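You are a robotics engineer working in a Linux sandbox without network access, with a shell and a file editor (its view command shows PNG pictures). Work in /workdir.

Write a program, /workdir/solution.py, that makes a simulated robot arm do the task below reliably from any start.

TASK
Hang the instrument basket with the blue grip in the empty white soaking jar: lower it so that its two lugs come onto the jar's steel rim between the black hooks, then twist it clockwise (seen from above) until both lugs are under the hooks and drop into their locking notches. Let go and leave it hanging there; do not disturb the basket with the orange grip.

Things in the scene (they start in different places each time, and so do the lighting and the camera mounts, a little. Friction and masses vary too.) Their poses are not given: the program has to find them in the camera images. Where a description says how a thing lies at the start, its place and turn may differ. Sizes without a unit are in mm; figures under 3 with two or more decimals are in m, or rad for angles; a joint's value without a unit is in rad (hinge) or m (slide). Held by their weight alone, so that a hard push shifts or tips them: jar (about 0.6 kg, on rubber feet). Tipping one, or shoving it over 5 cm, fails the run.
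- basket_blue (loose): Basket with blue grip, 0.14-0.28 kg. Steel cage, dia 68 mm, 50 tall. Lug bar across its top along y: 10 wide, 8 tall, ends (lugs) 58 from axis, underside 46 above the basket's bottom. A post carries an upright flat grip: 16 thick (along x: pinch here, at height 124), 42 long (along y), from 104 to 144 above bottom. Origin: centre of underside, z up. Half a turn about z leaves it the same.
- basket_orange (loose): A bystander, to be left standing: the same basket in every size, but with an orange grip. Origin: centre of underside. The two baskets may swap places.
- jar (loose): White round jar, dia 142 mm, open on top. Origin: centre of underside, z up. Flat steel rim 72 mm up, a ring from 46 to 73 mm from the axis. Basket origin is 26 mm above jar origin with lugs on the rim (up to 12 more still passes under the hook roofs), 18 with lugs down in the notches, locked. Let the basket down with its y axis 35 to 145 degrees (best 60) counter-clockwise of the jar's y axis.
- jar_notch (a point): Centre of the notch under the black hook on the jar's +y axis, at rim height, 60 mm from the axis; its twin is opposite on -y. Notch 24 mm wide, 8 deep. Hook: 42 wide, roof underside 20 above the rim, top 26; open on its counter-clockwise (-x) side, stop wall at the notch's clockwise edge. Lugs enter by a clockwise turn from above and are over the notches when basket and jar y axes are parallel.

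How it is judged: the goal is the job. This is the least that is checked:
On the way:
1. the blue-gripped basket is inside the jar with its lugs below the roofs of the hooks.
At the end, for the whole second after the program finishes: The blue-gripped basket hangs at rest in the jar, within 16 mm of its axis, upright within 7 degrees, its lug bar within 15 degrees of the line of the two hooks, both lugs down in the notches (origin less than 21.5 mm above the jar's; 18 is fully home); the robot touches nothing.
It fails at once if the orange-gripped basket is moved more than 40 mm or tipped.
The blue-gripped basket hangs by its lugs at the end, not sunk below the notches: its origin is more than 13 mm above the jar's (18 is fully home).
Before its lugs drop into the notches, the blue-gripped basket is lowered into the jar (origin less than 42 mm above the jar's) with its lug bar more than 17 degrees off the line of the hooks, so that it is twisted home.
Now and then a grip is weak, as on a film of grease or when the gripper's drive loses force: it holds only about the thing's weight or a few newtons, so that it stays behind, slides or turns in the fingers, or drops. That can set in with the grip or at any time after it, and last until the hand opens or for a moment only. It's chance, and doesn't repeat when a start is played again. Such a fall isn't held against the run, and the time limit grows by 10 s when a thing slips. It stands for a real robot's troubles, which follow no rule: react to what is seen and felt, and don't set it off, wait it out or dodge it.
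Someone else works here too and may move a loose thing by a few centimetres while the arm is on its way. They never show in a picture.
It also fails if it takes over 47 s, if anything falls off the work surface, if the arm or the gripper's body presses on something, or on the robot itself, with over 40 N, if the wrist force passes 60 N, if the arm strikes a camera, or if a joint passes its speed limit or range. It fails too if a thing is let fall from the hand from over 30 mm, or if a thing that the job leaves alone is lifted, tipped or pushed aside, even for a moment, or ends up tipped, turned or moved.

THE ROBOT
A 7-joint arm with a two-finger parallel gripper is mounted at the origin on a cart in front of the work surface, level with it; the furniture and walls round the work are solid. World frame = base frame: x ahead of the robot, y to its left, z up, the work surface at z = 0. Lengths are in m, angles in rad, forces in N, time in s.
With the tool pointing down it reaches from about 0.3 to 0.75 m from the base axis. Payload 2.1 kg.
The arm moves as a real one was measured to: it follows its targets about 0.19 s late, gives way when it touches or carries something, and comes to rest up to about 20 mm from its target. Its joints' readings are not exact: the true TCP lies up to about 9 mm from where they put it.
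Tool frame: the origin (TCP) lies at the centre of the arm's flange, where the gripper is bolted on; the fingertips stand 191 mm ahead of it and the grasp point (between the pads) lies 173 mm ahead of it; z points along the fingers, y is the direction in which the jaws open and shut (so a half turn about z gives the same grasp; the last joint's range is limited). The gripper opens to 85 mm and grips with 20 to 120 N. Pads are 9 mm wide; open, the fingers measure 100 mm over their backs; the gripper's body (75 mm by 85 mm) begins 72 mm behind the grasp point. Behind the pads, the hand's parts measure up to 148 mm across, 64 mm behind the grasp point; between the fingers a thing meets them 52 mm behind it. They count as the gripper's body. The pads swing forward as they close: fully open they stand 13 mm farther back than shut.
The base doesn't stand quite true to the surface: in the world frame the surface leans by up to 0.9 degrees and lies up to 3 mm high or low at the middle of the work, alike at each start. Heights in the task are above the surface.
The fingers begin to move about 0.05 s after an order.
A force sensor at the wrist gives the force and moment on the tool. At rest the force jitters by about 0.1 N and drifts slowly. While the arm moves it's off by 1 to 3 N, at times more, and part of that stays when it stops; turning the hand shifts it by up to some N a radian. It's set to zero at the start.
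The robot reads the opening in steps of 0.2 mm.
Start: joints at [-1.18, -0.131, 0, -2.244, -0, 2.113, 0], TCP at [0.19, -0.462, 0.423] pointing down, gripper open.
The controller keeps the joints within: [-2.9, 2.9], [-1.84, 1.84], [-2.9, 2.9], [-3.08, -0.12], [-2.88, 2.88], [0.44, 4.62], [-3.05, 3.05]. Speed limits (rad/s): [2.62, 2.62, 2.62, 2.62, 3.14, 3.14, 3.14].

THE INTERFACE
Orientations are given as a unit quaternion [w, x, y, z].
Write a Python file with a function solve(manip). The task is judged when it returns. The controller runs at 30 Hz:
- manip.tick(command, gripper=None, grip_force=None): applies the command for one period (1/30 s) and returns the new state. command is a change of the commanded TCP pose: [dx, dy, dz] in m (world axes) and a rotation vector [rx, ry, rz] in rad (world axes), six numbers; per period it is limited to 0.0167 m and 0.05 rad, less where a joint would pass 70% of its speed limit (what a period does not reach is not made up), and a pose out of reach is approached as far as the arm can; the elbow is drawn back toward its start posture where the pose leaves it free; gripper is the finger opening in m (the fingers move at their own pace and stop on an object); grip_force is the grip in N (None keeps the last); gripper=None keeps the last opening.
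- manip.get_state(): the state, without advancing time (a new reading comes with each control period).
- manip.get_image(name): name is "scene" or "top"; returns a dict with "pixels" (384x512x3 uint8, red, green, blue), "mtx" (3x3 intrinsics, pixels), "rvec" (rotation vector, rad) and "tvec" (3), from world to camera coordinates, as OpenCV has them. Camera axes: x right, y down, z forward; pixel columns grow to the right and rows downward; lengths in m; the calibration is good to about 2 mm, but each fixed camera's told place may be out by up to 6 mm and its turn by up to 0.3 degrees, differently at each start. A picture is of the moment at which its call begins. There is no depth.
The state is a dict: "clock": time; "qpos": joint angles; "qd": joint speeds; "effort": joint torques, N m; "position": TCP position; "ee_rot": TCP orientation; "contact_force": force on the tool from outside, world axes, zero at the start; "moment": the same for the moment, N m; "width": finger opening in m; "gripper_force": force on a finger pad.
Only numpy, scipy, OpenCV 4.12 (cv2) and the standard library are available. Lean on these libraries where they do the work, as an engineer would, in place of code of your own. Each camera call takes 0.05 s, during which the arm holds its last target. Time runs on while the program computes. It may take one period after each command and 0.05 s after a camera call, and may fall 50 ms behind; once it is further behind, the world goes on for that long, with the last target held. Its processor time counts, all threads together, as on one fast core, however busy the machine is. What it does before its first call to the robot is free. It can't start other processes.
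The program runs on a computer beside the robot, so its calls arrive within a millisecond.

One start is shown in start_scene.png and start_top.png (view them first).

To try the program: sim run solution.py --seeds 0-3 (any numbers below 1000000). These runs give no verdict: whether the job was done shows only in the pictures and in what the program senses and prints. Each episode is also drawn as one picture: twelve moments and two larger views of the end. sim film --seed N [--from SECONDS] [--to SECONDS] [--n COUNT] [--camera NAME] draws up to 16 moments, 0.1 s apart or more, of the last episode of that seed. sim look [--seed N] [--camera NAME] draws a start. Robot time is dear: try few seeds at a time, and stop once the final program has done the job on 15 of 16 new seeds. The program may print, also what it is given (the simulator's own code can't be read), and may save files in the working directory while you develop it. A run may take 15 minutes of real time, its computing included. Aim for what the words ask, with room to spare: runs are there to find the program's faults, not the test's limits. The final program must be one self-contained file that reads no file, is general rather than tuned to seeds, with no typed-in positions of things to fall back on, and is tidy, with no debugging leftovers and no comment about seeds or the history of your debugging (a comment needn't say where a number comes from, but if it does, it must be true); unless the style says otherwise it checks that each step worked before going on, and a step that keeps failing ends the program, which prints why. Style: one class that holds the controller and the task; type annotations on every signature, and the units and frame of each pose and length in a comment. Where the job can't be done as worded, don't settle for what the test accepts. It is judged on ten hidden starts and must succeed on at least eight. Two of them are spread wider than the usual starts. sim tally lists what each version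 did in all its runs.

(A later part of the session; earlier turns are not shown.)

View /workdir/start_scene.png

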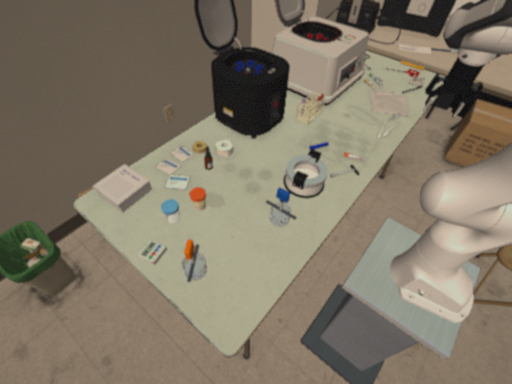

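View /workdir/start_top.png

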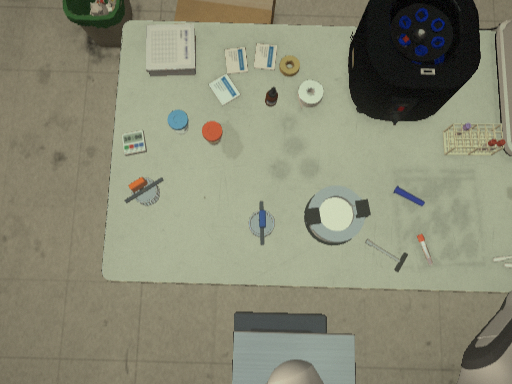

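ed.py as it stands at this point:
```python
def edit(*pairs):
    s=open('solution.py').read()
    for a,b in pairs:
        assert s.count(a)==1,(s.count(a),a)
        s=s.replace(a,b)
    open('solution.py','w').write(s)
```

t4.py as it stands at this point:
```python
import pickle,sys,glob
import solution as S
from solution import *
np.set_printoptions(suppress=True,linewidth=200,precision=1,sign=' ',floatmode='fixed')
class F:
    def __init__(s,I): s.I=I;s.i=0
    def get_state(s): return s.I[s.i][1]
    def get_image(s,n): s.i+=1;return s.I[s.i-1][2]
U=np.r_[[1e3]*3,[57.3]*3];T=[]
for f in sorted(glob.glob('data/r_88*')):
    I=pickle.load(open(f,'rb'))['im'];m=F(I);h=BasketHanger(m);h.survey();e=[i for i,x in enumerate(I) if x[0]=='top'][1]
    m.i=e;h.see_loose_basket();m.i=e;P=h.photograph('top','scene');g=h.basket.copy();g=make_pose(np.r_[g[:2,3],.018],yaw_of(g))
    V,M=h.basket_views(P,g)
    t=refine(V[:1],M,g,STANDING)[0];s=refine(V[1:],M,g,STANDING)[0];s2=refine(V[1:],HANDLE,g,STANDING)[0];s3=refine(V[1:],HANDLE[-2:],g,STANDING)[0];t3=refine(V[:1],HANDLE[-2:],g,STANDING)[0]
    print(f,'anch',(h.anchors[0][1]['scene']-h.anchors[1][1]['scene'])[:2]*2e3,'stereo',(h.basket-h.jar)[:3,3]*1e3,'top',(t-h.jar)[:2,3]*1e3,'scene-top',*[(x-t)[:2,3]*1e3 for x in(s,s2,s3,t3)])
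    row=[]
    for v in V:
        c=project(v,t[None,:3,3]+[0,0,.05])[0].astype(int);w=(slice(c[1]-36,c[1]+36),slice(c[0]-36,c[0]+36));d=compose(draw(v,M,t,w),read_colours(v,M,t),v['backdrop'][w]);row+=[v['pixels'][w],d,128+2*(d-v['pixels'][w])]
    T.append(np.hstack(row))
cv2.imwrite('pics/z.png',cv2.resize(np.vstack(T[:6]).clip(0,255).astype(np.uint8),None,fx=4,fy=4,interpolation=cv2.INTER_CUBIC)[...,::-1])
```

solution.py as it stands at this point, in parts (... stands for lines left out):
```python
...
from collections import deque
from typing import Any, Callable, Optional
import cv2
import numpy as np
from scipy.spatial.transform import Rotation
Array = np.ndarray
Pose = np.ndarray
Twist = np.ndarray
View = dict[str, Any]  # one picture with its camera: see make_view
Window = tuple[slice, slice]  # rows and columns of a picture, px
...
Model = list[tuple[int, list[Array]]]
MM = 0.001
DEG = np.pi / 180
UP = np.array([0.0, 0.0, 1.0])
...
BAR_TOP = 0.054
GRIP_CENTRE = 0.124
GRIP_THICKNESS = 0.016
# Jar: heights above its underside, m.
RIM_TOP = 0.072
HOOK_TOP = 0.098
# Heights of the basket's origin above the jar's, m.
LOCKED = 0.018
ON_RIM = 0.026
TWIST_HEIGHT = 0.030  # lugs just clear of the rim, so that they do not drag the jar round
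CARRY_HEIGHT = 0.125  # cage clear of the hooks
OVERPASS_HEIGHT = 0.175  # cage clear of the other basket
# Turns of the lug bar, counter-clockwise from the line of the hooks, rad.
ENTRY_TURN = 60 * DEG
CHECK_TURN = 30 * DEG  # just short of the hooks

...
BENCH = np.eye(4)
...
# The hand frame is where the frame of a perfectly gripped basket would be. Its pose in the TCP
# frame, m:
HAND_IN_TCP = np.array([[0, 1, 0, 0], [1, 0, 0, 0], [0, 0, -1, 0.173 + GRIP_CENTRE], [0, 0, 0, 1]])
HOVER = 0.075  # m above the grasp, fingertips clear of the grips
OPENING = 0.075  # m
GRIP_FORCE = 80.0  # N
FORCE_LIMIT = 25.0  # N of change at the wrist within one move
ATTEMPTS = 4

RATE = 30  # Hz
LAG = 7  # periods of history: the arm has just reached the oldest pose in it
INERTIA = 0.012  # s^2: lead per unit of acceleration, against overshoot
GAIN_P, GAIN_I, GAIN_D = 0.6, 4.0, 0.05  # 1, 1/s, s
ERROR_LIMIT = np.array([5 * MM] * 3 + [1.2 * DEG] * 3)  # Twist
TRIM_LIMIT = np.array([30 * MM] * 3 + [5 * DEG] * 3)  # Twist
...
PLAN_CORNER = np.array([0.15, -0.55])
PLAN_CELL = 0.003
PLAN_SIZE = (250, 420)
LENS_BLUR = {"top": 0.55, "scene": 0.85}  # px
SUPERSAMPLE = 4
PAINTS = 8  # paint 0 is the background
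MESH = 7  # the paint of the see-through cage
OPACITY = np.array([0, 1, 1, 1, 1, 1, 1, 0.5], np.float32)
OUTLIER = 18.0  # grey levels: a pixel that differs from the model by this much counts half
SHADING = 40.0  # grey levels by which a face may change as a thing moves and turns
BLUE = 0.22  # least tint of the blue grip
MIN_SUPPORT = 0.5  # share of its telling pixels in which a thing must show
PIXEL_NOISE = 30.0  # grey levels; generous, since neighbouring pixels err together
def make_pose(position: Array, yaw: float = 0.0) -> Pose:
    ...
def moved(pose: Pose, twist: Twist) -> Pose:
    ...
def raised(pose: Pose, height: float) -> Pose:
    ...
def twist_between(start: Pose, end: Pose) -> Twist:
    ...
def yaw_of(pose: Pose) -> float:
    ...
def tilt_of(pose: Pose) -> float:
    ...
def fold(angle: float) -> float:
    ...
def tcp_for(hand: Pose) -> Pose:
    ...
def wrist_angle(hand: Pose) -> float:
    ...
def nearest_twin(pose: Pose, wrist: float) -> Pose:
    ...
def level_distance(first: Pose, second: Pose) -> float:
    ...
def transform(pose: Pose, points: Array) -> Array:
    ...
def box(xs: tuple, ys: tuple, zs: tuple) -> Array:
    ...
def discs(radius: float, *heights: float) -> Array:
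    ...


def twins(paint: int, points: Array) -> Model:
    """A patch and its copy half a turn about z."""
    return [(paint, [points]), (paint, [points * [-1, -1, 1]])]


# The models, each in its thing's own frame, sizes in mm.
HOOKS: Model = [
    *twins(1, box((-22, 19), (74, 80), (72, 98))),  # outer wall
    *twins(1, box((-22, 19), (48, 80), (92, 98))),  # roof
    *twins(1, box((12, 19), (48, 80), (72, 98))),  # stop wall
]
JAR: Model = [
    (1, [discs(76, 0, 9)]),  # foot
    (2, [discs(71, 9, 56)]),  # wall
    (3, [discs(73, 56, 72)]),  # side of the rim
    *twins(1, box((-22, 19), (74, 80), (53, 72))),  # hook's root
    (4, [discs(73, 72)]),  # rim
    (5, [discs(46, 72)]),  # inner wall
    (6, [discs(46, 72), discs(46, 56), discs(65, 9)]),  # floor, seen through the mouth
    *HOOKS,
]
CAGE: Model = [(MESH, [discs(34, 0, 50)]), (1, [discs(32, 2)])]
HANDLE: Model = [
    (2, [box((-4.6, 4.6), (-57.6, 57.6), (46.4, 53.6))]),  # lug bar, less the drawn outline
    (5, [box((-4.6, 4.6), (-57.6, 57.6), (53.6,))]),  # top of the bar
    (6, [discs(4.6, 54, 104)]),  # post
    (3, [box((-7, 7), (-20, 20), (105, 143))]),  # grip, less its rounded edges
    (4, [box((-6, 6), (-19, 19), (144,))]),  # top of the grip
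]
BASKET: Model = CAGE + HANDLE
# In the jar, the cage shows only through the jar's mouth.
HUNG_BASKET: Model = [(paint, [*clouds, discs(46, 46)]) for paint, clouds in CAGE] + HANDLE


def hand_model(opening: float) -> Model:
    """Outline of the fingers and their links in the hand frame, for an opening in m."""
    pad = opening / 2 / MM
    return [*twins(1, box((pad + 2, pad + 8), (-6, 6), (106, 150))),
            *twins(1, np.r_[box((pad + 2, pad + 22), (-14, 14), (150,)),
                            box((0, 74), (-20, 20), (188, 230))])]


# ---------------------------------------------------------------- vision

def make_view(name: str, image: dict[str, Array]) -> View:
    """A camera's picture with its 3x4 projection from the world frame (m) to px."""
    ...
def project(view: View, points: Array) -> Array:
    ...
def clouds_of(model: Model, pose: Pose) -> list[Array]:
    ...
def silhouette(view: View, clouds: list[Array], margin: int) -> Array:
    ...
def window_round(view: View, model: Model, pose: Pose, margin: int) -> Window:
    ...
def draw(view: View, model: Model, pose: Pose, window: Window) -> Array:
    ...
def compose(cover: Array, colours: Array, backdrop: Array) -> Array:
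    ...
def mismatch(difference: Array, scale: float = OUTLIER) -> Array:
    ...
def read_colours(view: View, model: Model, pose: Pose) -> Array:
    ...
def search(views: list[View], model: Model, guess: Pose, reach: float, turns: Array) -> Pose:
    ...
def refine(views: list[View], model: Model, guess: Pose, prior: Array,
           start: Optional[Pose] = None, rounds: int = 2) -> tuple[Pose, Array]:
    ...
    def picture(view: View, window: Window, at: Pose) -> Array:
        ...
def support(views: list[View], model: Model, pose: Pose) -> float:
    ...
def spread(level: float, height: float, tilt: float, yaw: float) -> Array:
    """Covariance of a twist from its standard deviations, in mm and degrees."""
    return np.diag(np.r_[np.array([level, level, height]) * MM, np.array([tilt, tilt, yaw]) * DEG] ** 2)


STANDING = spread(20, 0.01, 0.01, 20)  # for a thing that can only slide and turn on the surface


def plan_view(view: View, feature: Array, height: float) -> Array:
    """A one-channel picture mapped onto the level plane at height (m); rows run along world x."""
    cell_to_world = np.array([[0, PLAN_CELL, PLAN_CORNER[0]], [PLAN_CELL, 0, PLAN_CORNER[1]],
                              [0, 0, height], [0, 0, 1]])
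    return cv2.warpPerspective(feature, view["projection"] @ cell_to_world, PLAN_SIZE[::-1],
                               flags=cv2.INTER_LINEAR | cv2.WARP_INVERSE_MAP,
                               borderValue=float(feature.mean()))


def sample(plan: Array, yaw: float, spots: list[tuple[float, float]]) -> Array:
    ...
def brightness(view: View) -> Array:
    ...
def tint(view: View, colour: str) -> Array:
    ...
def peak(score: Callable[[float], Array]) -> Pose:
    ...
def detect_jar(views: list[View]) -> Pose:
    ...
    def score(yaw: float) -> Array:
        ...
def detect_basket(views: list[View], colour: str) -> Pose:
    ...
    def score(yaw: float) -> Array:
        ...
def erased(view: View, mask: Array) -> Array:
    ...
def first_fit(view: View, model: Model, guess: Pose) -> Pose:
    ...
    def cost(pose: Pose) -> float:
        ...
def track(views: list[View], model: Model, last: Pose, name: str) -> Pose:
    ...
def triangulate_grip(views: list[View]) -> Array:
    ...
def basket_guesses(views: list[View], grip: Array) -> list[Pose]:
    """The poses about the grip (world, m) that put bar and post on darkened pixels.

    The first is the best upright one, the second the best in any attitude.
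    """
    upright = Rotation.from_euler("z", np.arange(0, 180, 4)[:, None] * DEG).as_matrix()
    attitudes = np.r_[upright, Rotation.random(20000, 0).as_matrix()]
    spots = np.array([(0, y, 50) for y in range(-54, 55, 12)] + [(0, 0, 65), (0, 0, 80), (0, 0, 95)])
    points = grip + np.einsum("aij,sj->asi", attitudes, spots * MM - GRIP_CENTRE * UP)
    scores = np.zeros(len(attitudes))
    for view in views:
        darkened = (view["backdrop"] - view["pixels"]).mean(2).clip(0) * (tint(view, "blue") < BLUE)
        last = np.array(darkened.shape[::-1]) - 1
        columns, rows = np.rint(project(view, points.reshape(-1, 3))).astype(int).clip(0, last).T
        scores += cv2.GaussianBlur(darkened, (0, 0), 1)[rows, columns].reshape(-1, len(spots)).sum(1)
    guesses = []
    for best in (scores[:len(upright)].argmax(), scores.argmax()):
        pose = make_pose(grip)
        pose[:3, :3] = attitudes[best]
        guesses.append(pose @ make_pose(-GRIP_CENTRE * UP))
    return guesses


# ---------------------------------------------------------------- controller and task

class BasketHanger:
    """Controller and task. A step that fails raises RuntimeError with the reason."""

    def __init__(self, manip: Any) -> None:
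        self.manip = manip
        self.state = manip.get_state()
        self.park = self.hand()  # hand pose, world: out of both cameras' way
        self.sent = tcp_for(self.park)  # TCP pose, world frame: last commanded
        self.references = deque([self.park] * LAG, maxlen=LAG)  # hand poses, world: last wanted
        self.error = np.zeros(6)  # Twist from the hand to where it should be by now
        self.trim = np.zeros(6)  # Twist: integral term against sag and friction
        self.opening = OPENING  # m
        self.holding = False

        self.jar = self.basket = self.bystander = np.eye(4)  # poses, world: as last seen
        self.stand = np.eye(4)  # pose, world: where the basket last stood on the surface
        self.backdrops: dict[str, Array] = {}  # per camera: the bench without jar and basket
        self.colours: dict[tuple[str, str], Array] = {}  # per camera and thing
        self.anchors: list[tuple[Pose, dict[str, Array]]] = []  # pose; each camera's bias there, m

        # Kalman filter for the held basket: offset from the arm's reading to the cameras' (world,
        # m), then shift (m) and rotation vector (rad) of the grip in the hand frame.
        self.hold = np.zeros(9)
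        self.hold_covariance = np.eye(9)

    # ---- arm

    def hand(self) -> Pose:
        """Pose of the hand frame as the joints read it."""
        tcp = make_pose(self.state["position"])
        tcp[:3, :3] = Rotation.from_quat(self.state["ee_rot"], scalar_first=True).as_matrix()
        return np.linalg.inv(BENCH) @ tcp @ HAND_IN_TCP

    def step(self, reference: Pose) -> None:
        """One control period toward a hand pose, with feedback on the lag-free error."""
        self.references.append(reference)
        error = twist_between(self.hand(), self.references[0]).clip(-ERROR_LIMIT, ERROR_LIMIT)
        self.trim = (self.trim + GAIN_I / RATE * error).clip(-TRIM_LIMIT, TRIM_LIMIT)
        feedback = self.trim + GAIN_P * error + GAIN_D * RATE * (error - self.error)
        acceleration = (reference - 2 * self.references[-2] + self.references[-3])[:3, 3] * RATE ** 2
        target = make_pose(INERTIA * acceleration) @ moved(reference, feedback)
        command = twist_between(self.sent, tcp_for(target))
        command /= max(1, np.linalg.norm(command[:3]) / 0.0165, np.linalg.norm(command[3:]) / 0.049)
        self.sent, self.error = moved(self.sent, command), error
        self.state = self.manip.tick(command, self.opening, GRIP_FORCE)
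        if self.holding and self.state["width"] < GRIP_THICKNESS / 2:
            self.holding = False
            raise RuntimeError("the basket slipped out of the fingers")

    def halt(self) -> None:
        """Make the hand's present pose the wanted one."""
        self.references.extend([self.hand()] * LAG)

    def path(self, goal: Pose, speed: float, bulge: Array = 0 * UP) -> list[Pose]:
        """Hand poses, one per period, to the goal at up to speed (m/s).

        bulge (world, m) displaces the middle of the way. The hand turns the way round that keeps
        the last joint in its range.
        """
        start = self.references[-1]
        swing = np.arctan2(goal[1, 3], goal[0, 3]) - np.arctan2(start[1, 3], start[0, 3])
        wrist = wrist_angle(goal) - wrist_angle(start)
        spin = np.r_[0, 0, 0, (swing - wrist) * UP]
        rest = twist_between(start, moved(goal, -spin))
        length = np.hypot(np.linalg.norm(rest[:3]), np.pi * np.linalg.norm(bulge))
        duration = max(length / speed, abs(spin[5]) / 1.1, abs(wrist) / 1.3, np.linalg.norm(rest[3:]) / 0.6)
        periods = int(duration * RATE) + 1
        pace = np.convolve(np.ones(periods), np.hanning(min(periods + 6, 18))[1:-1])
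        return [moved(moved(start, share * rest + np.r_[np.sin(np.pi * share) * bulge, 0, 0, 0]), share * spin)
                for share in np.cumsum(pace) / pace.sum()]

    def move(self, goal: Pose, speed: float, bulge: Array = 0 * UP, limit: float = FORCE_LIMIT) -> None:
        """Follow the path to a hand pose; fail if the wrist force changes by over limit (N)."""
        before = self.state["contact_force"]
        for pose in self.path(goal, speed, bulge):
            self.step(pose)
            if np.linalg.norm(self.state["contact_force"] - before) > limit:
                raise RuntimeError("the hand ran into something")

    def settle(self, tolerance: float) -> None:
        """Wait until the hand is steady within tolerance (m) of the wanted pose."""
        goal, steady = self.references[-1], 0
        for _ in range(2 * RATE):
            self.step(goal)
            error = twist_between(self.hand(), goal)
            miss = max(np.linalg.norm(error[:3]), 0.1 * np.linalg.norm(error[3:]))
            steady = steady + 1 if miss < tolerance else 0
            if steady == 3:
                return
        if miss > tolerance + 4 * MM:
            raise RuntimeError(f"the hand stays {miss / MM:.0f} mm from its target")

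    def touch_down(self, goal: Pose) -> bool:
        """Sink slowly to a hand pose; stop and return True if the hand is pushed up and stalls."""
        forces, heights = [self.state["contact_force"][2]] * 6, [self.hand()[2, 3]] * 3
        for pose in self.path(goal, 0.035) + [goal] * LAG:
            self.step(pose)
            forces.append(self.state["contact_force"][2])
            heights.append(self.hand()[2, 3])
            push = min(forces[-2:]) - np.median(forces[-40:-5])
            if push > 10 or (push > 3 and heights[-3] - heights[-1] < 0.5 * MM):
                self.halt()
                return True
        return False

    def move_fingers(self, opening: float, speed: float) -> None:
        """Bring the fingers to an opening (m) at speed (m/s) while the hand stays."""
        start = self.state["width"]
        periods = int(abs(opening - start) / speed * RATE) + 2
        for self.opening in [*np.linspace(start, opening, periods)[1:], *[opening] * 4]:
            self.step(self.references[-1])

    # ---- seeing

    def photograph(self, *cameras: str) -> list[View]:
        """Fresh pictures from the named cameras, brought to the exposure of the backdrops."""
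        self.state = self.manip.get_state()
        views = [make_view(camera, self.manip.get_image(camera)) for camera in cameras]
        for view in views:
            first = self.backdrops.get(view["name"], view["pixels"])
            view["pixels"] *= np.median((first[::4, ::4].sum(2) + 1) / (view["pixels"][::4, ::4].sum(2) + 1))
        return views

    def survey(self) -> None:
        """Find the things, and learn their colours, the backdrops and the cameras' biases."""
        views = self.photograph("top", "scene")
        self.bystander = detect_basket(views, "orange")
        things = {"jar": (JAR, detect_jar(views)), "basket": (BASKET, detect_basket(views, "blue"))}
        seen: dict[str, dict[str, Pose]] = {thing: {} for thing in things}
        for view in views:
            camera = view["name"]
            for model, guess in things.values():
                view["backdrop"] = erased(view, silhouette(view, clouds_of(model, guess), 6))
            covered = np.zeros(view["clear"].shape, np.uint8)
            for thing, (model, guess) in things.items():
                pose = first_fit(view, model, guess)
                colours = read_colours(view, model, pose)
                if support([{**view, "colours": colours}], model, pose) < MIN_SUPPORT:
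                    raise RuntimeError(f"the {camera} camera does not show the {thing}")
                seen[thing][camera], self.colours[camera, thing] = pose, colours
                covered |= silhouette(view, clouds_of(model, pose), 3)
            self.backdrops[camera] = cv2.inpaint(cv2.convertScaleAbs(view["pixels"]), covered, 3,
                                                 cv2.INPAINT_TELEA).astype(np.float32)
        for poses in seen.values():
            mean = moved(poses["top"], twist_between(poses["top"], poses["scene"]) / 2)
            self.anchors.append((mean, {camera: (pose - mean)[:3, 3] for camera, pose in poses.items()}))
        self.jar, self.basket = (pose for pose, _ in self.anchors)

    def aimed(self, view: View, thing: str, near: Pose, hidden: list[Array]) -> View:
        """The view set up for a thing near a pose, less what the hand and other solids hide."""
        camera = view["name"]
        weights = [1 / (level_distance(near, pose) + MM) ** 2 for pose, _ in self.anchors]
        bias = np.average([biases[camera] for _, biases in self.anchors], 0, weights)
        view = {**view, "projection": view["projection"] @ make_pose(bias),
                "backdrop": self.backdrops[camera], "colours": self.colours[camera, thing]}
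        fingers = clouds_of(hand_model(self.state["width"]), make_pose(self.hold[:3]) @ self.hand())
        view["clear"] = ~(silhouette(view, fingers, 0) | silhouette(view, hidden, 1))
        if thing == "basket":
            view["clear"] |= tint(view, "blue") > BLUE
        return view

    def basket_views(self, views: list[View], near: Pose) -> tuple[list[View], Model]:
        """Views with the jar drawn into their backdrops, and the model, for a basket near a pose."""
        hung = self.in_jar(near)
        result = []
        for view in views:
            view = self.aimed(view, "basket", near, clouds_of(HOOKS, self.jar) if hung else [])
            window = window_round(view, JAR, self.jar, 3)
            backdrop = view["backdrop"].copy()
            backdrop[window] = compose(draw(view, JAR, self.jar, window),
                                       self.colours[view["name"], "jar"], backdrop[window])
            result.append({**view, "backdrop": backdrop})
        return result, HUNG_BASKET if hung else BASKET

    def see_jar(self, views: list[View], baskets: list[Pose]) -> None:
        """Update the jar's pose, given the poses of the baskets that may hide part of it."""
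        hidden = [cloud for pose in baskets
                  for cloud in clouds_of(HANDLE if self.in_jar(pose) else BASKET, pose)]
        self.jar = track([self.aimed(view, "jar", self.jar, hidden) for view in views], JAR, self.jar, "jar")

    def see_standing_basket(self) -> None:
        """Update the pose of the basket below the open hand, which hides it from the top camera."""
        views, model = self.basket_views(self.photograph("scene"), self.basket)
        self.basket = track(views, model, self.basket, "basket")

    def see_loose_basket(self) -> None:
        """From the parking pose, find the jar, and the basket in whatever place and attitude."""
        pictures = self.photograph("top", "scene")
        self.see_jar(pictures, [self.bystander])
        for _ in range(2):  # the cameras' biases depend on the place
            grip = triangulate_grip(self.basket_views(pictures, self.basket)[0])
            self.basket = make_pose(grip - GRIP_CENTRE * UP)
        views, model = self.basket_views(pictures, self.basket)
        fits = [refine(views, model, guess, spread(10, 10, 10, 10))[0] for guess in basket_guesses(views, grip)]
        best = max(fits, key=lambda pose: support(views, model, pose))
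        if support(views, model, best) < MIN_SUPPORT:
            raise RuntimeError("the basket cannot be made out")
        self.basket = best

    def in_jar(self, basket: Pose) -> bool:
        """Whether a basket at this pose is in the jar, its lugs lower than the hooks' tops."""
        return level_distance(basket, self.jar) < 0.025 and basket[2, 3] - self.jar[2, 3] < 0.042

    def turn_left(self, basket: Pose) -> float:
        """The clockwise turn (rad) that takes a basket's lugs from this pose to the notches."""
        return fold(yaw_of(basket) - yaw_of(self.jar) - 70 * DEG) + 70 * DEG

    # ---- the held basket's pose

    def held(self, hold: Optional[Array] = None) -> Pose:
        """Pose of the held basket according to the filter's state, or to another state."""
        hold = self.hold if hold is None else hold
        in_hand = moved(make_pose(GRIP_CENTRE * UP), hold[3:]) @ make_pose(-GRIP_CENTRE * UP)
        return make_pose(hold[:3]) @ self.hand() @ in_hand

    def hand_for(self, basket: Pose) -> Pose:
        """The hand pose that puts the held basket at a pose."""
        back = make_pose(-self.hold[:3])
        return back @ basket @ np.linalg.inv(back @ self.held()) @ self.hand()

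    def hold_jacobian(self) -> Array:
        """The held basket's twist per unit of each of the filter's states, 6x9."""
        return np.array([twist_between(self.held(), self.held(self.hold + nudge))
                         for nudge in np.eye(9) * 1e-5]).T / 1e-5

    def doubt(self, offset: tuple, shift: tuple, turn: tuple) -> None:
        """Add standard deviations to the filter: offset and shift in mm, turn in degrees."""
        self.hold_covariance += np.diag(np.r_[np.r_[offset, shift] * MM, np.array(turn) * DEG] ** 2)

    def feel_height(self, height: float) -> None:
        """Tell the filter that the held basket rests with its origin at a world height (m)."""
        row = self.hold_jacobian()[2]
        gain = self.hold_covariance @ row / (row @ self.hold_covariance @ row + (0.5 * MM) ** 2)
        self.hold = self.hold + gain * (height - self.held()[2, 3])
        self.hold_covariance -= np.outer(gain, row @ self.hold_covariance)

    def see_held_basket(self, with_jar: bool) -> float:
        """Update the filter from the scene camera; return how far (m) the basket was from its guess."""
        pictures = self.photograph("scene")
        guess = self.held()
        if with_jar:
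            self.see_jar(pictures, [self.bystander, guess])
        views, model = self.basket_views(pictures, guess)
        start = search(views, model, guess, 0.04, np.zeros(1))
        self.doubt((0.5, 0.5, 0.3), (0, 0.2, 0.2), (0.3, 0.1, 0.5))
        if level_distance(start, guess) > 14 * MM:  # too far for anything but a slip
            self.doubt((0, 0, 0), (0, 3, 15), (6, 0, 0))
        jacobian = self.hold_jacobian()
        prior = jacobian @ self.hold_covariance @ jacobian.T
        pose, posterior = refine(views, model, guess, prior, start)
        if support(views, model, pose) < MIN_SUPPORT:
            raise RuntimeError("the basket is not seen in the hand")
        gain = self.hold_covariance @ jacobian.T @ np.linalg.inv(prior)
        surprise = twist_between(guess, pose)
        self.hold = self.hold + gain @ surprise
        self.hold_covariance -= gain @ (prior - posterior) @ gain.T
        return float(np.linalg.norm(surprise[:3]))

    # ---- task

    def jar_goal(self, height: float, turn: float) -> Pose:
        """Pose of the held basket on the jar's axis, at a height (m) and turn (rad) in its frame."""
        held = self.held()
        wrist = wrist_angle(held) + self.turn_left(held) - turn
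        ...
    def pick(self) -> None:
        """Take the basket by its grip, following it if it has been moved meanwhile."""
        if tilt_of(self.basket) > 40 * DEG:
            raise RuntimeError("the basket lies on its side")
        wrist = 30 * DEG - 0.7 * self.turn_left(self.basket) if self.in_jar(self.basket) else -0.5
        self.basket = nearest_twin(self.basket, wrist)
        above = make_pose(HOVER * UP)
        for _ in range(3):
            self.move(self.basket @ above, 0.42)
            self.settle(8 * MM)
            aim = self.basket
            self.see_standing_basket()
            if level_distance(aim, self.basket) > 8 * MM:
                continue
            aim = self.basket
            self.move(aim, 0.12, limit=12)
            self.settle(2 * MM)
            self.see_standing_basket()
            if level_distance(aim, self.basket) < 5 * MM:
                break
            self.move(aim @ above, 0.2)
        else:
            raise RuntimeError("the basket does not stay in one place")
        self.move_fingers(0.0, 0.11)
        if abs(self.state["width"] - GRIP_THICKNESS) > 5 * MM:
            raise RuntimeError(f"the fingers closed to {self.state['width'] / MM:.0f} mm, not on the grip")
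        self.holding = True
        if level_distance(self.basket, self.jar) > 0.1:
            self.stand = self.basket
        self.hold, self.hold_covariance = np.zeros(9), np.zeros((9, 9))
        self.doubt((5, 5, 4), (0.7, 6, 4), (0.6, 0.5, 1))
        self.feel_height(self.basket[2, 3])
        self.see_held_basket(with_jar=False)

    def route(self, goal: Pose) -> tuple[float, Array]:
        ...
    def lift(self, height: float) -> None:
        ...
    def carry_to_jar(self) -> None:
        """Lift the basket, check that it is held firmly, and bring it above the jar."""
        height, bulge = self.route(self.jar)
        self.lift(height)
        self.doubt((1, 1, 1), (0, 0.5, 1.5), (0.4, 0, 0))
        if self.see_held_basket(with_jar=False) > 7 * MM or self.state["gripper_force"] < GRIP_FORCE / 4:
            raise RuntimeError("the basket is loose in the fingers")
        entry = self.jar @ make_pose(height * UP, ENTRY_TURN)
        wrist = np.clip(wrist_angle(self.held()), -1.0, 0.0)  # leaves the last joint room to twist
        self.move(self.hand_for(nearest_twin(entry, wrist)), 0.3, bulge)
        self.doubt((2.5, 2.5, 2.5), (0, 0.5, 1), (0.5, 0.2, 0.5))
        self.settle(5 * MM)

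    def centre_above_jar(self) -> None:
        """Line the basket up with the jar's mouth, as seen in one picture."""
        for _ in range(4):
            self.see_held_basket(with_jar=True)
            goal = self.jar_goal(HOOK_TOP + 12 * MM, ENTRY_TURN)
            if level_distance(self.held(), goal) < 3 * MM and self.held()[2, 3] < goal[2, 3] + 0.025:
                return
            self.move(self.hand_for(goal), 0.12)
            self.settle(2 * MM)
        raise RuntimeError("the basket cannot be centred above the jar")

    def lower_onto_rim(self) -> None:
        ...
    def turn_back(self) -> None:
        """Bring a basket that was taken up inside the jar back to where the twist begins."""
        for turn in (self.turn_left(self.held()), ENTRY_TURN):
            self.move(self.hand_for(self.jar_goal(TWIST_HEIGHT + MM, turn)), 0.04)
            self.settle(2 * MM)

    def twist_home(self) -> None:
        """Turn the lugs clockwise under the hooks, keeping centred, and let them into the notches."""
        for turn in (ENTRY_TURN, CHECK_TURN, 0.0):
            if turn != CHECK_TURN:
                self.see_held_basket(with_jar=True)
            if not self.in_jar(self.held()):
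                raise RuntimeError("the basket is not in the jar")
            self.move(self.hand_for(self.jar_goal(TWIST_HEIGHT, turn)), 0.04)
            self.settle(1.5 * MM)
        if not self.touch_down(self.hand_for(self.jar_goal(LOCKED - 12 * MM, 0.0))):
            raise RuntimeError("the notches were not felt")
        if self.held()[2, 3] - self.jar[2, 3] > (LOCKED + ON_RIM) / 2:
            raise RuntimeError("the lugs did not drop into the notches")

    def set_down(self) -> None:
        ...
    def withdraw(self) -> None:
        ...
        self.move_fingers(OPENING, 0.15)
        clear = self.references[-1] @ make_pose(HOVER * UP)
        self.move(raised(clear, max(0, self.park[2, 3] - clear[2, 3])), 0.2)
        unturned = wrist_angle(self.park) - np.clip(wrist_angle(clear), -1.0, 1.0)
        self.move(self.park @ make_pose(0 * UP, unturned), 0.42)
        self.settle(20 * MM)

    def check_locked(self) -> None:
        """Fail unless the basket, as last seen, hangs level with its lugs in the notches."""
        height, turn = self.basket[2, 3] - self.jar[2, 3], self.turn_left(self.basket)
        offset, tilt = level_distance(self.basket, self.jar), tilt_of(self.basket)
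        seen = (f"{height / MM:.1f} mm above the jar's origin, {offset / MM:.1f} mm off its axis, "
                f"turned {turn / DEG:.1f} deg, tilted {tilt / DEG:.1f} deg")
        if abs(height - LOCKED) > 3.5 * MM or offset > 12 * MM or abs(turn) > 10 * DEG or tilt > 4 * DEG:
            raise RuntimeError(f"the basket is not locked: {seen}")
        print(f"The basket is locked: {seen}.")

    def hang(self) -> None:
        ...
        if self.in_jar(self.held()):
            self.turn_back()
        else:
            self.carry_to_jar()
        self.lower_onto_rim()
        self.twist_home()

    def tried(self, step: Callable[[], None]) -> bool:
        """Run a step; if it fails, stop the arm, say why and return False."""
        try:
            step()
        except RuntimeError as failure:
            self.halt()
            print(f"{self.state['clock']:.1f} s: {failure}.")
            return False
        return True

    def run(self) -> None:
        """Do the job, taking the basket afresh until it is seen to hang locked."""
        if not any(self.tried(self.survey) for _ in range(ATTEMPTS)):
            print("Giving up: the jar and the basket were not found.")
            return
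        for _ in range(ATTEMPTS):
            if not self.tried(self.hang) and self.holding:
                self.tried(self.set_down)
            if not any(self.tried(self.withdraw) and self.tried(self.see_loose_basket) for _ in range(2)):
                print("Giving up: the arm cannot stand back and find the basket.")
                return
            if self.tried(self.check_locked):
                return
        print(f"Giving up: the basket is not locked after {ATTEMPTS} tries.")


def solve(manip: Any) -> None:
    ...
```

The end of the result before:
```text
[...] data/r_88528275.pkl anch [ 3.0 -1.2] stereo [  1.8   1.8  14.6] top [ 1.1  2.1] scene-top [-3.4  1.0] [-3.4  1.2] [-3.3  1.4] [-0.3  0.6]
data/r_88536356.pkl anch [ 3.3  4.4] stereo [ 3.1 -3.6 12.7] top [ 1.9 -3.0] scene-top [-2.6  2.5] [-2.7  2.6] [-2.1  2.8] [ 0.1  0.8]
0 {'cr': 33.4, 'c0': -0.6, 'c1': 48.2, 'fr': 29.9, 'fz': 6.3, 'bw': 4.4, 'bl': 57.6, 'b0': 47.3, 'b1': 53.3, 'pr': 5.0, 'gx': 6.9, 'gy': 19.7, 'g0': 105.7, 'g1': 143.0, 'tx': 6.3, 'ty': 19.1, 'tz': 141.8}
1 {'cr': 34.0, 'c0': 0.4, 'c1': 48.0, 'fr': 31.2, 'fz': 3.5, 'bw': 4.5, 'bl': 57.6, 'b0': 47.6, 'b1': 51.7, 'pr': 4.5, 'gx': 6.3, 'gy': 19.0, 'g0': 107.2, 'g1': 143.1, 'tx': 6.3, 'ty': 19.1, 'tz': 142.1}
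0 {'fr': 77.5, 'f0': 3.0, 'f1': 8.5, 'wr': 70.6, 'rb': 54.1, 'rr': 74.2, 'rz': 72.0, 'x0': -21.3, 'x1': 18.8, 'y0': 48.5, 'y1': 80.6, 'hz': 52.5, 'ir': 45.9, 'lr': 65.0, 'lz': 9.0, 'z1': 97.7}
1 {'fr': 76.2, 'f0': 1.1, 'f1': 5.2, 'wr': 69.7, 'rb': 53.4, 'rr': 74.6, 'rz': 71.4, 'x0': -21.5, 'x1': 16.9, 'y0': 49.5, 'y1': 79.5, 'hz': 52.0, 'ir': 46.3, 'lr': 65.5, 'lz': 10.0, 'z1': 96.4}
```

```bash
cd /workdir; python3 - <<'E'
from ed import edit
s=open('solution.py').read()
def between(a,b): i=s.index(a);return s[i:s.index(b,i)]
edit((between('# The models, each','BASKET: Model = CAGE'),'''# The things as they appear in the pictures, each in its own frame, sizes in mm.
HOOKS: Model = [
    *twins(1, box((-21.5, 18), (74, 80), (72, 97))),  # outer wall
    *twins(1, box((-21.5, 18), (49, 80), (92, 97))),  # roof
    *twins(1, box((12, 18), (49, 80), (72, 97))),  # stop wall
]
JAR: Model = [
    (1, [discs(76.5, 1.5, 6.5)]),  # foot
    (2, [discs(70, 6.5, 54)]),  # wall
    (3, [discs(74, 54, 72)]),  # side of the rim
    *twins(1, box((-21.5, 18), (74, 80), (52, 72))),  # hook's root
    (4, [discs(74, 72)]),  # rim
    (5, [discs(46, 72)]),  # inner wall
    (6, [discs(46, 72), discs(46, 54), discs(65, 10)]),  # floor, seen through the mouth
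    *HOOKS,
]
CAGE: Model = [(MESH, [discs(34, 0, 48)]), (1, [discs(31, 4)])]  # wires and floor
HANDLE: Model = [
    (2, [box((-4.5, 4.5), (-57.5, 57.5), (47.5, 52.5))]),  # lug bar
    (5, [box((-4.5, 4.5), (-57.5, 57.5), (52.5,))]),  # its top
    (6, [discs(4.5, 54, 106)]),  # post
    (3, [box((-6.5, 6.5), (-19.5, 19.5), (106, 142.5))]),  # grip
    (4, [box((-6.5, 6.5), (-19, 19), (142,))]),  # its top
]
'''),
('''def hand_model(opening: float) -> Model:
    """Outline of the fingers and their links in the hand frame, for an opening in m."""
    pad = opening / 2 / MM
    return [*twins(1, box((pad + 2, pad + 8), (-6, 6), (106, 150))),
            *twins(1, np.r_[box((pad + 2, pad + 22), (-14, 14), (150,)),
                            box((0, 74), (-20, 20), (188, 230))])]
''','''def robot_solids(hand: Pose, opening: float) -> list[Array]:
    """Rough convex solids (m) round the fingers, their links and the forearm; opening in m."""
    pad = opening / 2 / MM
    fingers = twins(1, box((pad, pad + 8), (-7, 7), (106, 150)))
    links = twins(1, np.r_[box((pad + 2, pad + 22), (-14, 14), (150,)), box((0, 74), (-20, 20), (188, 230))])
    outward = make_pose(hand[:3, 3], np.arctan2(hand[1, 3], hand[0, 3]))
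    forearm = np.r_[box((-130, -45), (-50, 125), (360, 450)), box((-300,), (-50, 110), (440, 560))]
    return [*clouds_of(fingers + links, hand), transform(outward, forearm)]
'''),
('''        fingers = clouds_of(hand_model(self.state["width"]), make_pose(self.hold[:3]) @ self.hand())
        view["clear"] = ~(silhouette(view, fingers, 0)''','''        robot = robot_solids(make_pose(self.hold[:3]) @ self.hand(), self.state["width"])
        view["clear"] = ~(silhouette(view, robot, 0)'''),
('''def plan_view(''','''def fit_bias(view: View, basket: Pose) -> Array:
    """Covariance of the twist by which the basket's model, fitted to one picture, may mislead."""
    about_middle = np.eye(6)
    about_middle[:3, 3:] = np.cross(np.eye(3), 0.07 * basket[:3, 2])
    covariance = about_middle @ spread(0.7, 0.7, 1.5, 1) @ about_middle.T
    ray = basket[:3, 3] + np.linalg.solve(view["projection"][:, :3], view["projection"][:, 3])
    ray += 0.07 * basket[:3, 2]
    covariance[:3, :3] += np.outer(ray, ray) * 0.025 ** 2  # apparent size tells the range but roughly
    return covariance


def out_of_sight(view: View, model: Model, pose: Pose) -> bool:
    """Whether most of a thing at this pose would be hidden."""
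    outline = silhouette(view, clouds_of(model, pose), 0)
    return bool((outline & view["clear"]).sum() <= 0.35 * outline.sum())


def plan_view('''),
('''        self.basket = track(views, model, self.basket, "basket")
''','''        if not out_of_sight(views[0], model, self.basket):
            self.basket = track(views, model, self.basket, "basket")
'''),
(between('        start = search(views, model, guess, 0.04','    # ---- task'),'''        if out_of_sight(views[0], model, guess):
            return 0.0
        start = search(views, model, guess, 0.04, np.zeros(1))
        surprise = level_distance(start, guess)
        self.doubt((0.5, 0.5, 0.2), (0, 0.2, 0.2), (0.2, 0.1, 0.5))
        if surprise > SLIP:
            self.doubt((0, 0, 0), (0, 3, 12), (5, 0, 0))
        jacobian = self.hold_jacobian()
        prior = jacobian @ self.hold_covariance @ jacobian.T + fit_bias(views[0], guess)
        pose, posterior = refine(views, model, guess, prior, start)
        if support(views, model, pose) < MIN_SUPPORT:
            raise RuntimeError("the basket is not seen in the hand")
        gain = self.hold_covariance @ jacobian.T @ np.linalg.inv(prior)
        self.hold = self.hold + gain @ twist_between(guess, pose)
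        self.hold_covariance -= gain @ (prior - posterior) @ gain.T
        return surprise

'''),
('ATTEMPTS = 4','SLIP = 0.012  # m: a held basket seen this far from its expected place has moved in the fingers\nATTEMPTS = 4'),
('(with_jar=False) > 7 * MM','(with_jar=False) > SLIP'),
('np.hanning(min(periods + 6, 18))','np.hanning(min(periods + 6 + int(50 * np.sqrt(length)), 18))'),
('TWIST_HEIGHT = 0.030','TWIST_HEIGHT = 0.031'),('TWIST_HEIGHT + MM, turn)), 0.04)\n            self.settle(2 * MM)','TWIST_HEIGHT, turn)), 0.04)\n            self.settle(3 * MM)'),
('self.settle(1.5 * MM)','self.settle(2.5 * MM)'),
('limit=12)\n            self.settle(2 * MM)','limit=12)\n            self.settle(3 * MM)'),
('(0.5 * MM) ** 2','(0.3 * MM) ** 2'),
('self.doubt((2.5, 2.5, 2.5), (0, 0.5, 1), (0.5, 0.2, 0.5))','self.doubt((3, 3, 1.5), (0, 0.5, 1.5), (0.5, 0.2, 0.5))'),
('''        self.feel_height(self.basket[2, 3])
        self.see_held_basket(with_jar=False)
''','''        self.see_held_basket(with_jar=False)
        self.feel_height(self.basket[2, 3])
'''),
(between('    def check_locked','    def hang('),'''    def check_locked(self, seated: bool) -> None:
        """Fail unless the basket, as last seen, hangs level with both lugs in their notches.

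        The pictures give its height only roughly, so unless it was felt to drop (seated), both
        lugs must be seen well within the notches.
        """
        pose = np.linalg.inv(self.jar) @ self.basket  # jar frame
        height, offset, tilt = pose[2, 3], np.linalg.norm(pose[:2, 3]), tilt_of(pose)
        aside = np.abs(transform(pose, box((0,), (-55, 55), (50,)))[:, 0]).max()
        seen = (f"{height / MM:.1f} mm above the jar's origin, {offset / MM:.1f} mm off its axis, "
                f"tilted {tilt / DEG:.1f} deg, lugs {aside / MM:.1f} mm from the notches' middle")
        if (abs(height - LOCKED) > 8 * MM or offset > 12 * MM or tilt > 4 * DEG
                or aside > (10 if seated else 6) * MM):
            raise RuntimeError(f"the basket is not locked: {seen}")
        print(f"The basket is locked: {seen}.")

'''),
('''            if not self.tried(self.hang) and self.holding:''','''            seated = self.tried(self.hang)
            if self.holding and not seated:'''),
('self.tried(self.check_locked)','self.tried(self.check_locked, seated)'),
('step: Callable[[], None])','step: Callable[..., None], *arguments: Any)'),('            step()\n','            step(*arguments)\n'),
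('''        self.basket = nearest_twin(self.basket, wrist)
''','''        self.basket = nearest_twin(self.at_rest(self.basket), wrist)
'''),
('''    def turn_left(''','''    def at_rest(self, basket: Pose) -> Pose:
        """A level basket's pose put exactly onto what bears it; any other pose as it is."""
        height = 0.0
        if self.in_jar(basket):
            height = LOCKED if abs(self.turn_left(basket)) < 6 * DEG else ON_RIM
        if tilt_of(basket) > 4 * DEG or abs(basket[2, 3] - height) > 12 * MM:
            return basket
        return make_pose(np.r_[basket[:2, 3], height], yaw_of(basket))

    def turn_left('''),
)
E
cat > t6.py <<'E'
import pickle,sys,glob
from solution import *
np.set_printoptions(suppress=True,linewidth=200,precision=1,sign=' ',floatmode='fixed')
class F:
    def __init__(s,I): s.I=I;s.i=0
    def get_state(s): return s.I[s.i][1]
    def get_image(s,n): s.i+=1;return s.I[s.i-1][2]
U=np.r_[[1e3]*3,[57.3]*3]
for f in sys.argv[1:]:
    L=pickle.load(open(f,'rb'));I=L['im'];m=F(I);h=BasketHanger(m);h.survey();e=[i for i,x in enumerate(I) if x[0]=='top'][1];k=0;felt=0;print(f)
    while m.i<e:
        h.state=m.get_state()
        if h.state['width']>.02: h.see_standing_basket();continue
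        if k==0: h.hold_covariance*=0;h.doubt((5, 5, 4), (0.7, 6, 4), (0.6, 0.5, 1))
        if k==1: h.doubt((1, 1, 1), (0, 0.5, 1.5), (0.4, 0, 0))
        if k==2: h.doubt((3, 3, 1.5), (0, 0.5, 1.5), (0.5, 0.2, 0.5))
        if k>2 and not felt and h.in_jar(h.held()): felt=1;print('   touch %.1f'%(h.held()[2,3]*1e3));h.feel_height(ON_RIM)
        a=h.held();s=h.see_held_basket(k>1)
        if k==0:h.feel_height(0)
        print('  ',k,'%4.1f'%(s*1e3),twist_between(a,h.held())*U,h.hold*np.r_[U[:3],U]);k+=1
    t=h.state['clock'];h.state=[s for s in L['s'] if t<s['clock']<I[e][1]['clock'] and s['width']<.015][-2];p=h.held();print('   end',(p-h.jar)[:3,3]*1e3,end=' ')
    h.see_loose_basket();print((h.basket-h.jar)[:3,3]*1e3);h.tried(h.check_locked,True)
E
export OMP_NUM_THREADS=1; python3 t4.py; python3 t6.py data/r_88*
```

```text
data/r_88250333.pkl anch [-0.1  0.0] stereo [-0.1  3.5 20.7] top [ 0.3  3.5] scene-top [ 0.3 -2.0] [-0.5 -1.3] [-0.2 -1.0] [-0.6  0.7]
data/r_88252189.pkl anch [-0.5  1.9] stereo [ 3.8 -1.8 16.3] top [ 3.3 -1.3] scene-top [-1.2  1.2] [-1.6  1.9] [-1.2  1.6] [-0.6  0.9]
data/r_88505923.pkl anch [ 4.0 -3.7] stereo [-1.1  1.5 17.4] top [-1.1  1.7] scene-top [-0.4  0.5] [-0.8  1.2] [-0.7  1.2] [-0.6 -0.1]
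data/r_88527359.pkl anch [ 0.8  2.3] stereo [  1.1   4.9  19.9] top [ 1.4  4.2] scene-top [-0.2 -1.6] [-0.8 -1.3] [-1.7 -0.6] [-1.1  0.2]
data/r_88528275.pkl anch [ 2.4 -0.5] stereo [  1.7   1.8  17.3] top [ 1.4  2.0] scene-top [-2.8  0.3] [-3.1  0.9] [-2.8  0.9] [-0.3  0.7]
data/r_88536356.pkl anch [ 2.8  5.4] stereo [ 3.2 -3.9 14.0] top [ 2.1 -3.2] scene-top [-2.3  2.2] [-2.5  2.4] [-2.2  2.6] [ 0.2  1.0]
data/r_88250333.pkl
   0  3.5 [-2.3  1.0 -0.9  0.2  0.1  0.1] [-2.1  0.3 -0.4 -0.0  0.3 -0.4  0.2  0.1  0.1]
   1  0.0 [ 0.4  1.3  0.2  0.3  0.0  0.4] [-1.7  0.8 -0.4 -0.0  0.4 -0.2  0.5  0.1  0.5]
   2 10.3 [ 7.1 -0.1  2.1 -0.5 -0.6  0.2] [ 1.4  3.9  0.6 -0.1 -3.0  0.7 -0.3  0.1  0.7]
   3  2.5 [ 1.3 -0.1  0.4 -0.2 -0.5  0.2] [ 1.9  4.2  0.3 -0.1 -2.7  1.4 -0.8 -0.0  0.9]
   touch 29.7
   4  2.5 [-1.2  1.0 -0.1  0.1  0.0 -0.4] [ 3.0  1.9 -1.1 -0.2 -3.3 -0.9 -0.8 -0.0  0.4]
   5  2.5 [-0.6  0.5 -0.1 -0.0  0.1 -0.3] [ 2.6  2.6 -1.1 -0.3 -3.4 -1.0 -0.8  0.0  0.2]
   end [ 1.4 -1.4 16.7] [-0.1  3.6 20.7]
The basket is locked: 20.7 mm above the jar's origin, 3.6 mm off its axis, tilted 0.2 deg, lugs 1.3 mm from the notches' middle.
data/r_88252189.pkl
   0  5.0 [-1.7 -3.0  0.3  0.0  0.2 -0.4] [-1.6 -2.7  0.2 -0.1 -0.5  0.1  0.2  0.1 -0.4]
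   1  3.5 [ 0.2  1.1 -0.2 -0.0  0.0 -0.2] [-1.2 -1.7  0.1 -0.1 -0.4 -0.0  0.2  0.1 -0.6]
   2  2.5 [ 1.2  0.8 -0.0 -0.4 -0.3  0.3] [-0.2 -0.8  0.1 -0.1  0.6 -0.0 -0.3  0.1 -0.3]
   3  2.5 [-1.2  0.7 -0.2  0.0  0.0 -0.2] [-1.5  0.0  0.0 -0.1  0.4 -0.1 -0.3  0.1 -0.5]
   4  5.6 [-0.3  0.3  0.0  0.0 -0.0 -0.2] [-1.8  0.3  0.1 -0.1  0.4 -0.1 -0.3  0.0 -0.7]
   touch 25.1
   5  5.6 [-0.5 -0.8  0.0 -0.2 -0.0 -0.3] [-2.9  0.8  0.4 -0.1  0.5  0.4 -0.4  0.1 -1.0]
   6  5.6 [-3.0 -0.9 -0.0 -0.2  0.0 -0.2] [-5.5  4.9  0.4 -0.1 -4.2  0.3 -0.6  0.1 -1.1]
   end [-0.3 -2.2 18.4] [ 3.8 -1.8 16.4]
The basket is locked: 16.4 mm above the jar's origin, 4.2 mm off its axis, tilted 0.2 deg, lugs 4.4 mm from the notches' middle.
data/r_88505923.pkl
   0  7.9 [-8.0  3.2  1.3  0.2  0.2  0.0] [-6.8  3.6  0.6 -0.1 -1.1  0.7  0.0  0.3  0.0]
   1  2.5 [ 0.5  1.8 -0.3  0.2 -0.0  0.2] [-6.6  4.7  0.4 -0.2 -0.7  0.5  0.2  0.4  0.2]
   2 12.5 [ 0.3  0.3  3.6 -0.2 -0.0 -0.1] [-6.4  5.0  0.5 -0.2 -1.0  4.0  0.4  0.3  0.1]
   3  5.6 [-1.1  1.1  0.9 -0.1  0.0  0.1] [-7.0  5.6  0.5 -0.1 -1.9  4.8  0.5  0.3  0.2]
   touch 29.8
   4  7.5 [-1.2 -0.4 -0.0 -0.2  0.1 -0.5] [-6.6  3.6  0.2 -0.2  0.4  1.4  0.7  0.2 -0.3]
   5  5.6 [-1.7  0.2 -0.1 -0.0  0.1 -0.1] [-7.9  5.7  0.2 -0.1  2.3  1.3  0.7  0.0 -0.3]
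   end [  0.1   1.8  17.4] [-1.2  1.5 17.4]
The basket is locked: 17.4 mm above the jar's origin, 1.9 mm off its axis, tilted 0.1 deg, lugs 2.0 mm from the notches' middle.
data/r_88527359.pkl
   0  2.5 [ 0.3  4.4  1.5  0.1  0.1  0.3] [ 0.6  4.1  0.7 -0.1 -0.1  0.7 -0.1  0.1  0.3]
   1  3.5 [-0.2  0.9 -0.6  0.0 -0.0  0.1] [ 0.5  4.9  0.5 -0.1 -0.3  0.4 -0.0  0.1  0.4]
   2  5.6 [ 4.9  2.4 -0.0 -0.1 -0.9 -0.2] [ 2.8  7.5  0.5 -0.1  0.4  0.3  0.8  0.0  0.2]
   3  2.5 [-0.3  0.7 -0.7  0.2 -0.2  0.1] [ 1.2  7.8  0.4 -0.1  1.3 -0.3  1.0  0.2  0.3]
   touch 25.2
   4  2.5 [-0.5  0.2  0.0  0.2  0.1 -0.1] [ 0.5  8.2  0.8 -0.1  1.3  0.0  0.9  0.4  0.3]
   5  7.5 [-1.2 -2.6  0.0  0.1  0.1  0.0] [-4.7  8.0  0.9  0.0  6.1  0.1  0.8  0.4  0.3]
   end [  1.6   4.1  17.5] [  1.1   4.9  20.0]
The basket is locked: 20.0 mm above the jar's origin, 5.0 mm off its axis, tilted 0.5 deg, lugs 3.1 mm from the notches' middle.
data/r_88528275.pkl
   0  5.0 [-4.6 -2.9  4.9 -0.1  0.0  0.1] [-4.4 -2.7  2.4 -0.1 -0.1  2.4 -0.0  0.1  0.1]
   1  3.5 [-0.4  1.2 -0.2  0.2  0.1  0.1] [-4.4 -2.0  2.4 -0.1  0.1  2.4  0.2  0.1  0.2]
   2  7.5 [ 3.3  2.8 -0.4  0.3  0.1 -0.6] [-1.5  0.1  2.2 -0.4  0.7  2.2 -0.1  0.3 -0.3]
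   3  2.5 [-0.6  0.1  0.1  0.2  0.2  0.0] [-1.6 -0.0  2.2 -0.4  0.7  2.3 -0.3  0.4 -0.3]
   4  2.5 [-0.4  0.3  0.1  0.2  0.1 -0.2] [-1.8 -0.0  2.2 -0.4  0.7  2.3 -0.5  0.5 -0.5]
   5  2.5 [-0.2  0.3  0.0  0.1  0.1 -0.3] [-1.8 -0.0  2.3 -0.4  0.8  2.4 -0.7  0.6 -0.8]
   6  2.5 [-0.1  0.2 -0.0  0.1  0.1 -0.1] [-1.8 -0.1  2.3 -0.4  0.8  2.3 -0.8  0.7 -0.9]
   touch 24.2
   7  5.6 [-0.9 -0.3 -0.0  0.0  0.1  0.3] [-2.9  0.9  3.0 -0.4 -0.0  3.4 -0.9  0.6 -0.5]
   8  2.5 [-1.1 -0.5 -0.1 -0.2  0.1 -0.0] [-4.1  1.6  2.9 -0.3  0.7  3.4 -0.7  0.4 -0.5]
   end [-0.1  1.1 18.7] [  1.7   1.8  17.4]
The basket is locked: 17.4 mm above the jar's origin, 2.4 mm off its axis, tilted 0.4 deg, lugs 1.6 mm from the notches' middle.
data/r_88536356.pkl
   0  3.5 [-3.1 -0.7  4.1  0.1  0.1 -0.0] [-2.8 -0.9  2.0 -0.1  0.0  2.0  0.1  0.1 -0.0]
   1  3.5 [-0.7  1.5 -0.7  0.3  0.3  0.2] [-2.8 -0.3  1.7 -0.1  0.4  1.6  0.5  0.2  0.2]
   2  5.6 [ 3.3  3.2 -1.4 -0.0 -0.1  0.3] [-0.4  3.9  1.1 -0.0 -0.8  0.8  0.4  0.1  0.5]
   touch 22.7
   3  5.6 [-0.5  0.4 -0.0  0.3  0.1 -0.1] [-2.2  6.8  2.5 -0.0 -0.8  2.7  0.7  0.1  0.4]
   4  5.6 [-2.6 -0.5 -0.0  0.1 -0.0 -0.2] [-5.0 10.8  2.5 -0.0 -5.4  2.5  0.8  0.1  0.2]
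   end [-0.1 -1.9 19.1] [ 3.2 -3.9 13.9]
The basket is locked: 13.9 mm above the jar's origin, 5.0 mm off its axis, tilted 0.5 deg, lugs 5.5 mm from the notches' middle.
```

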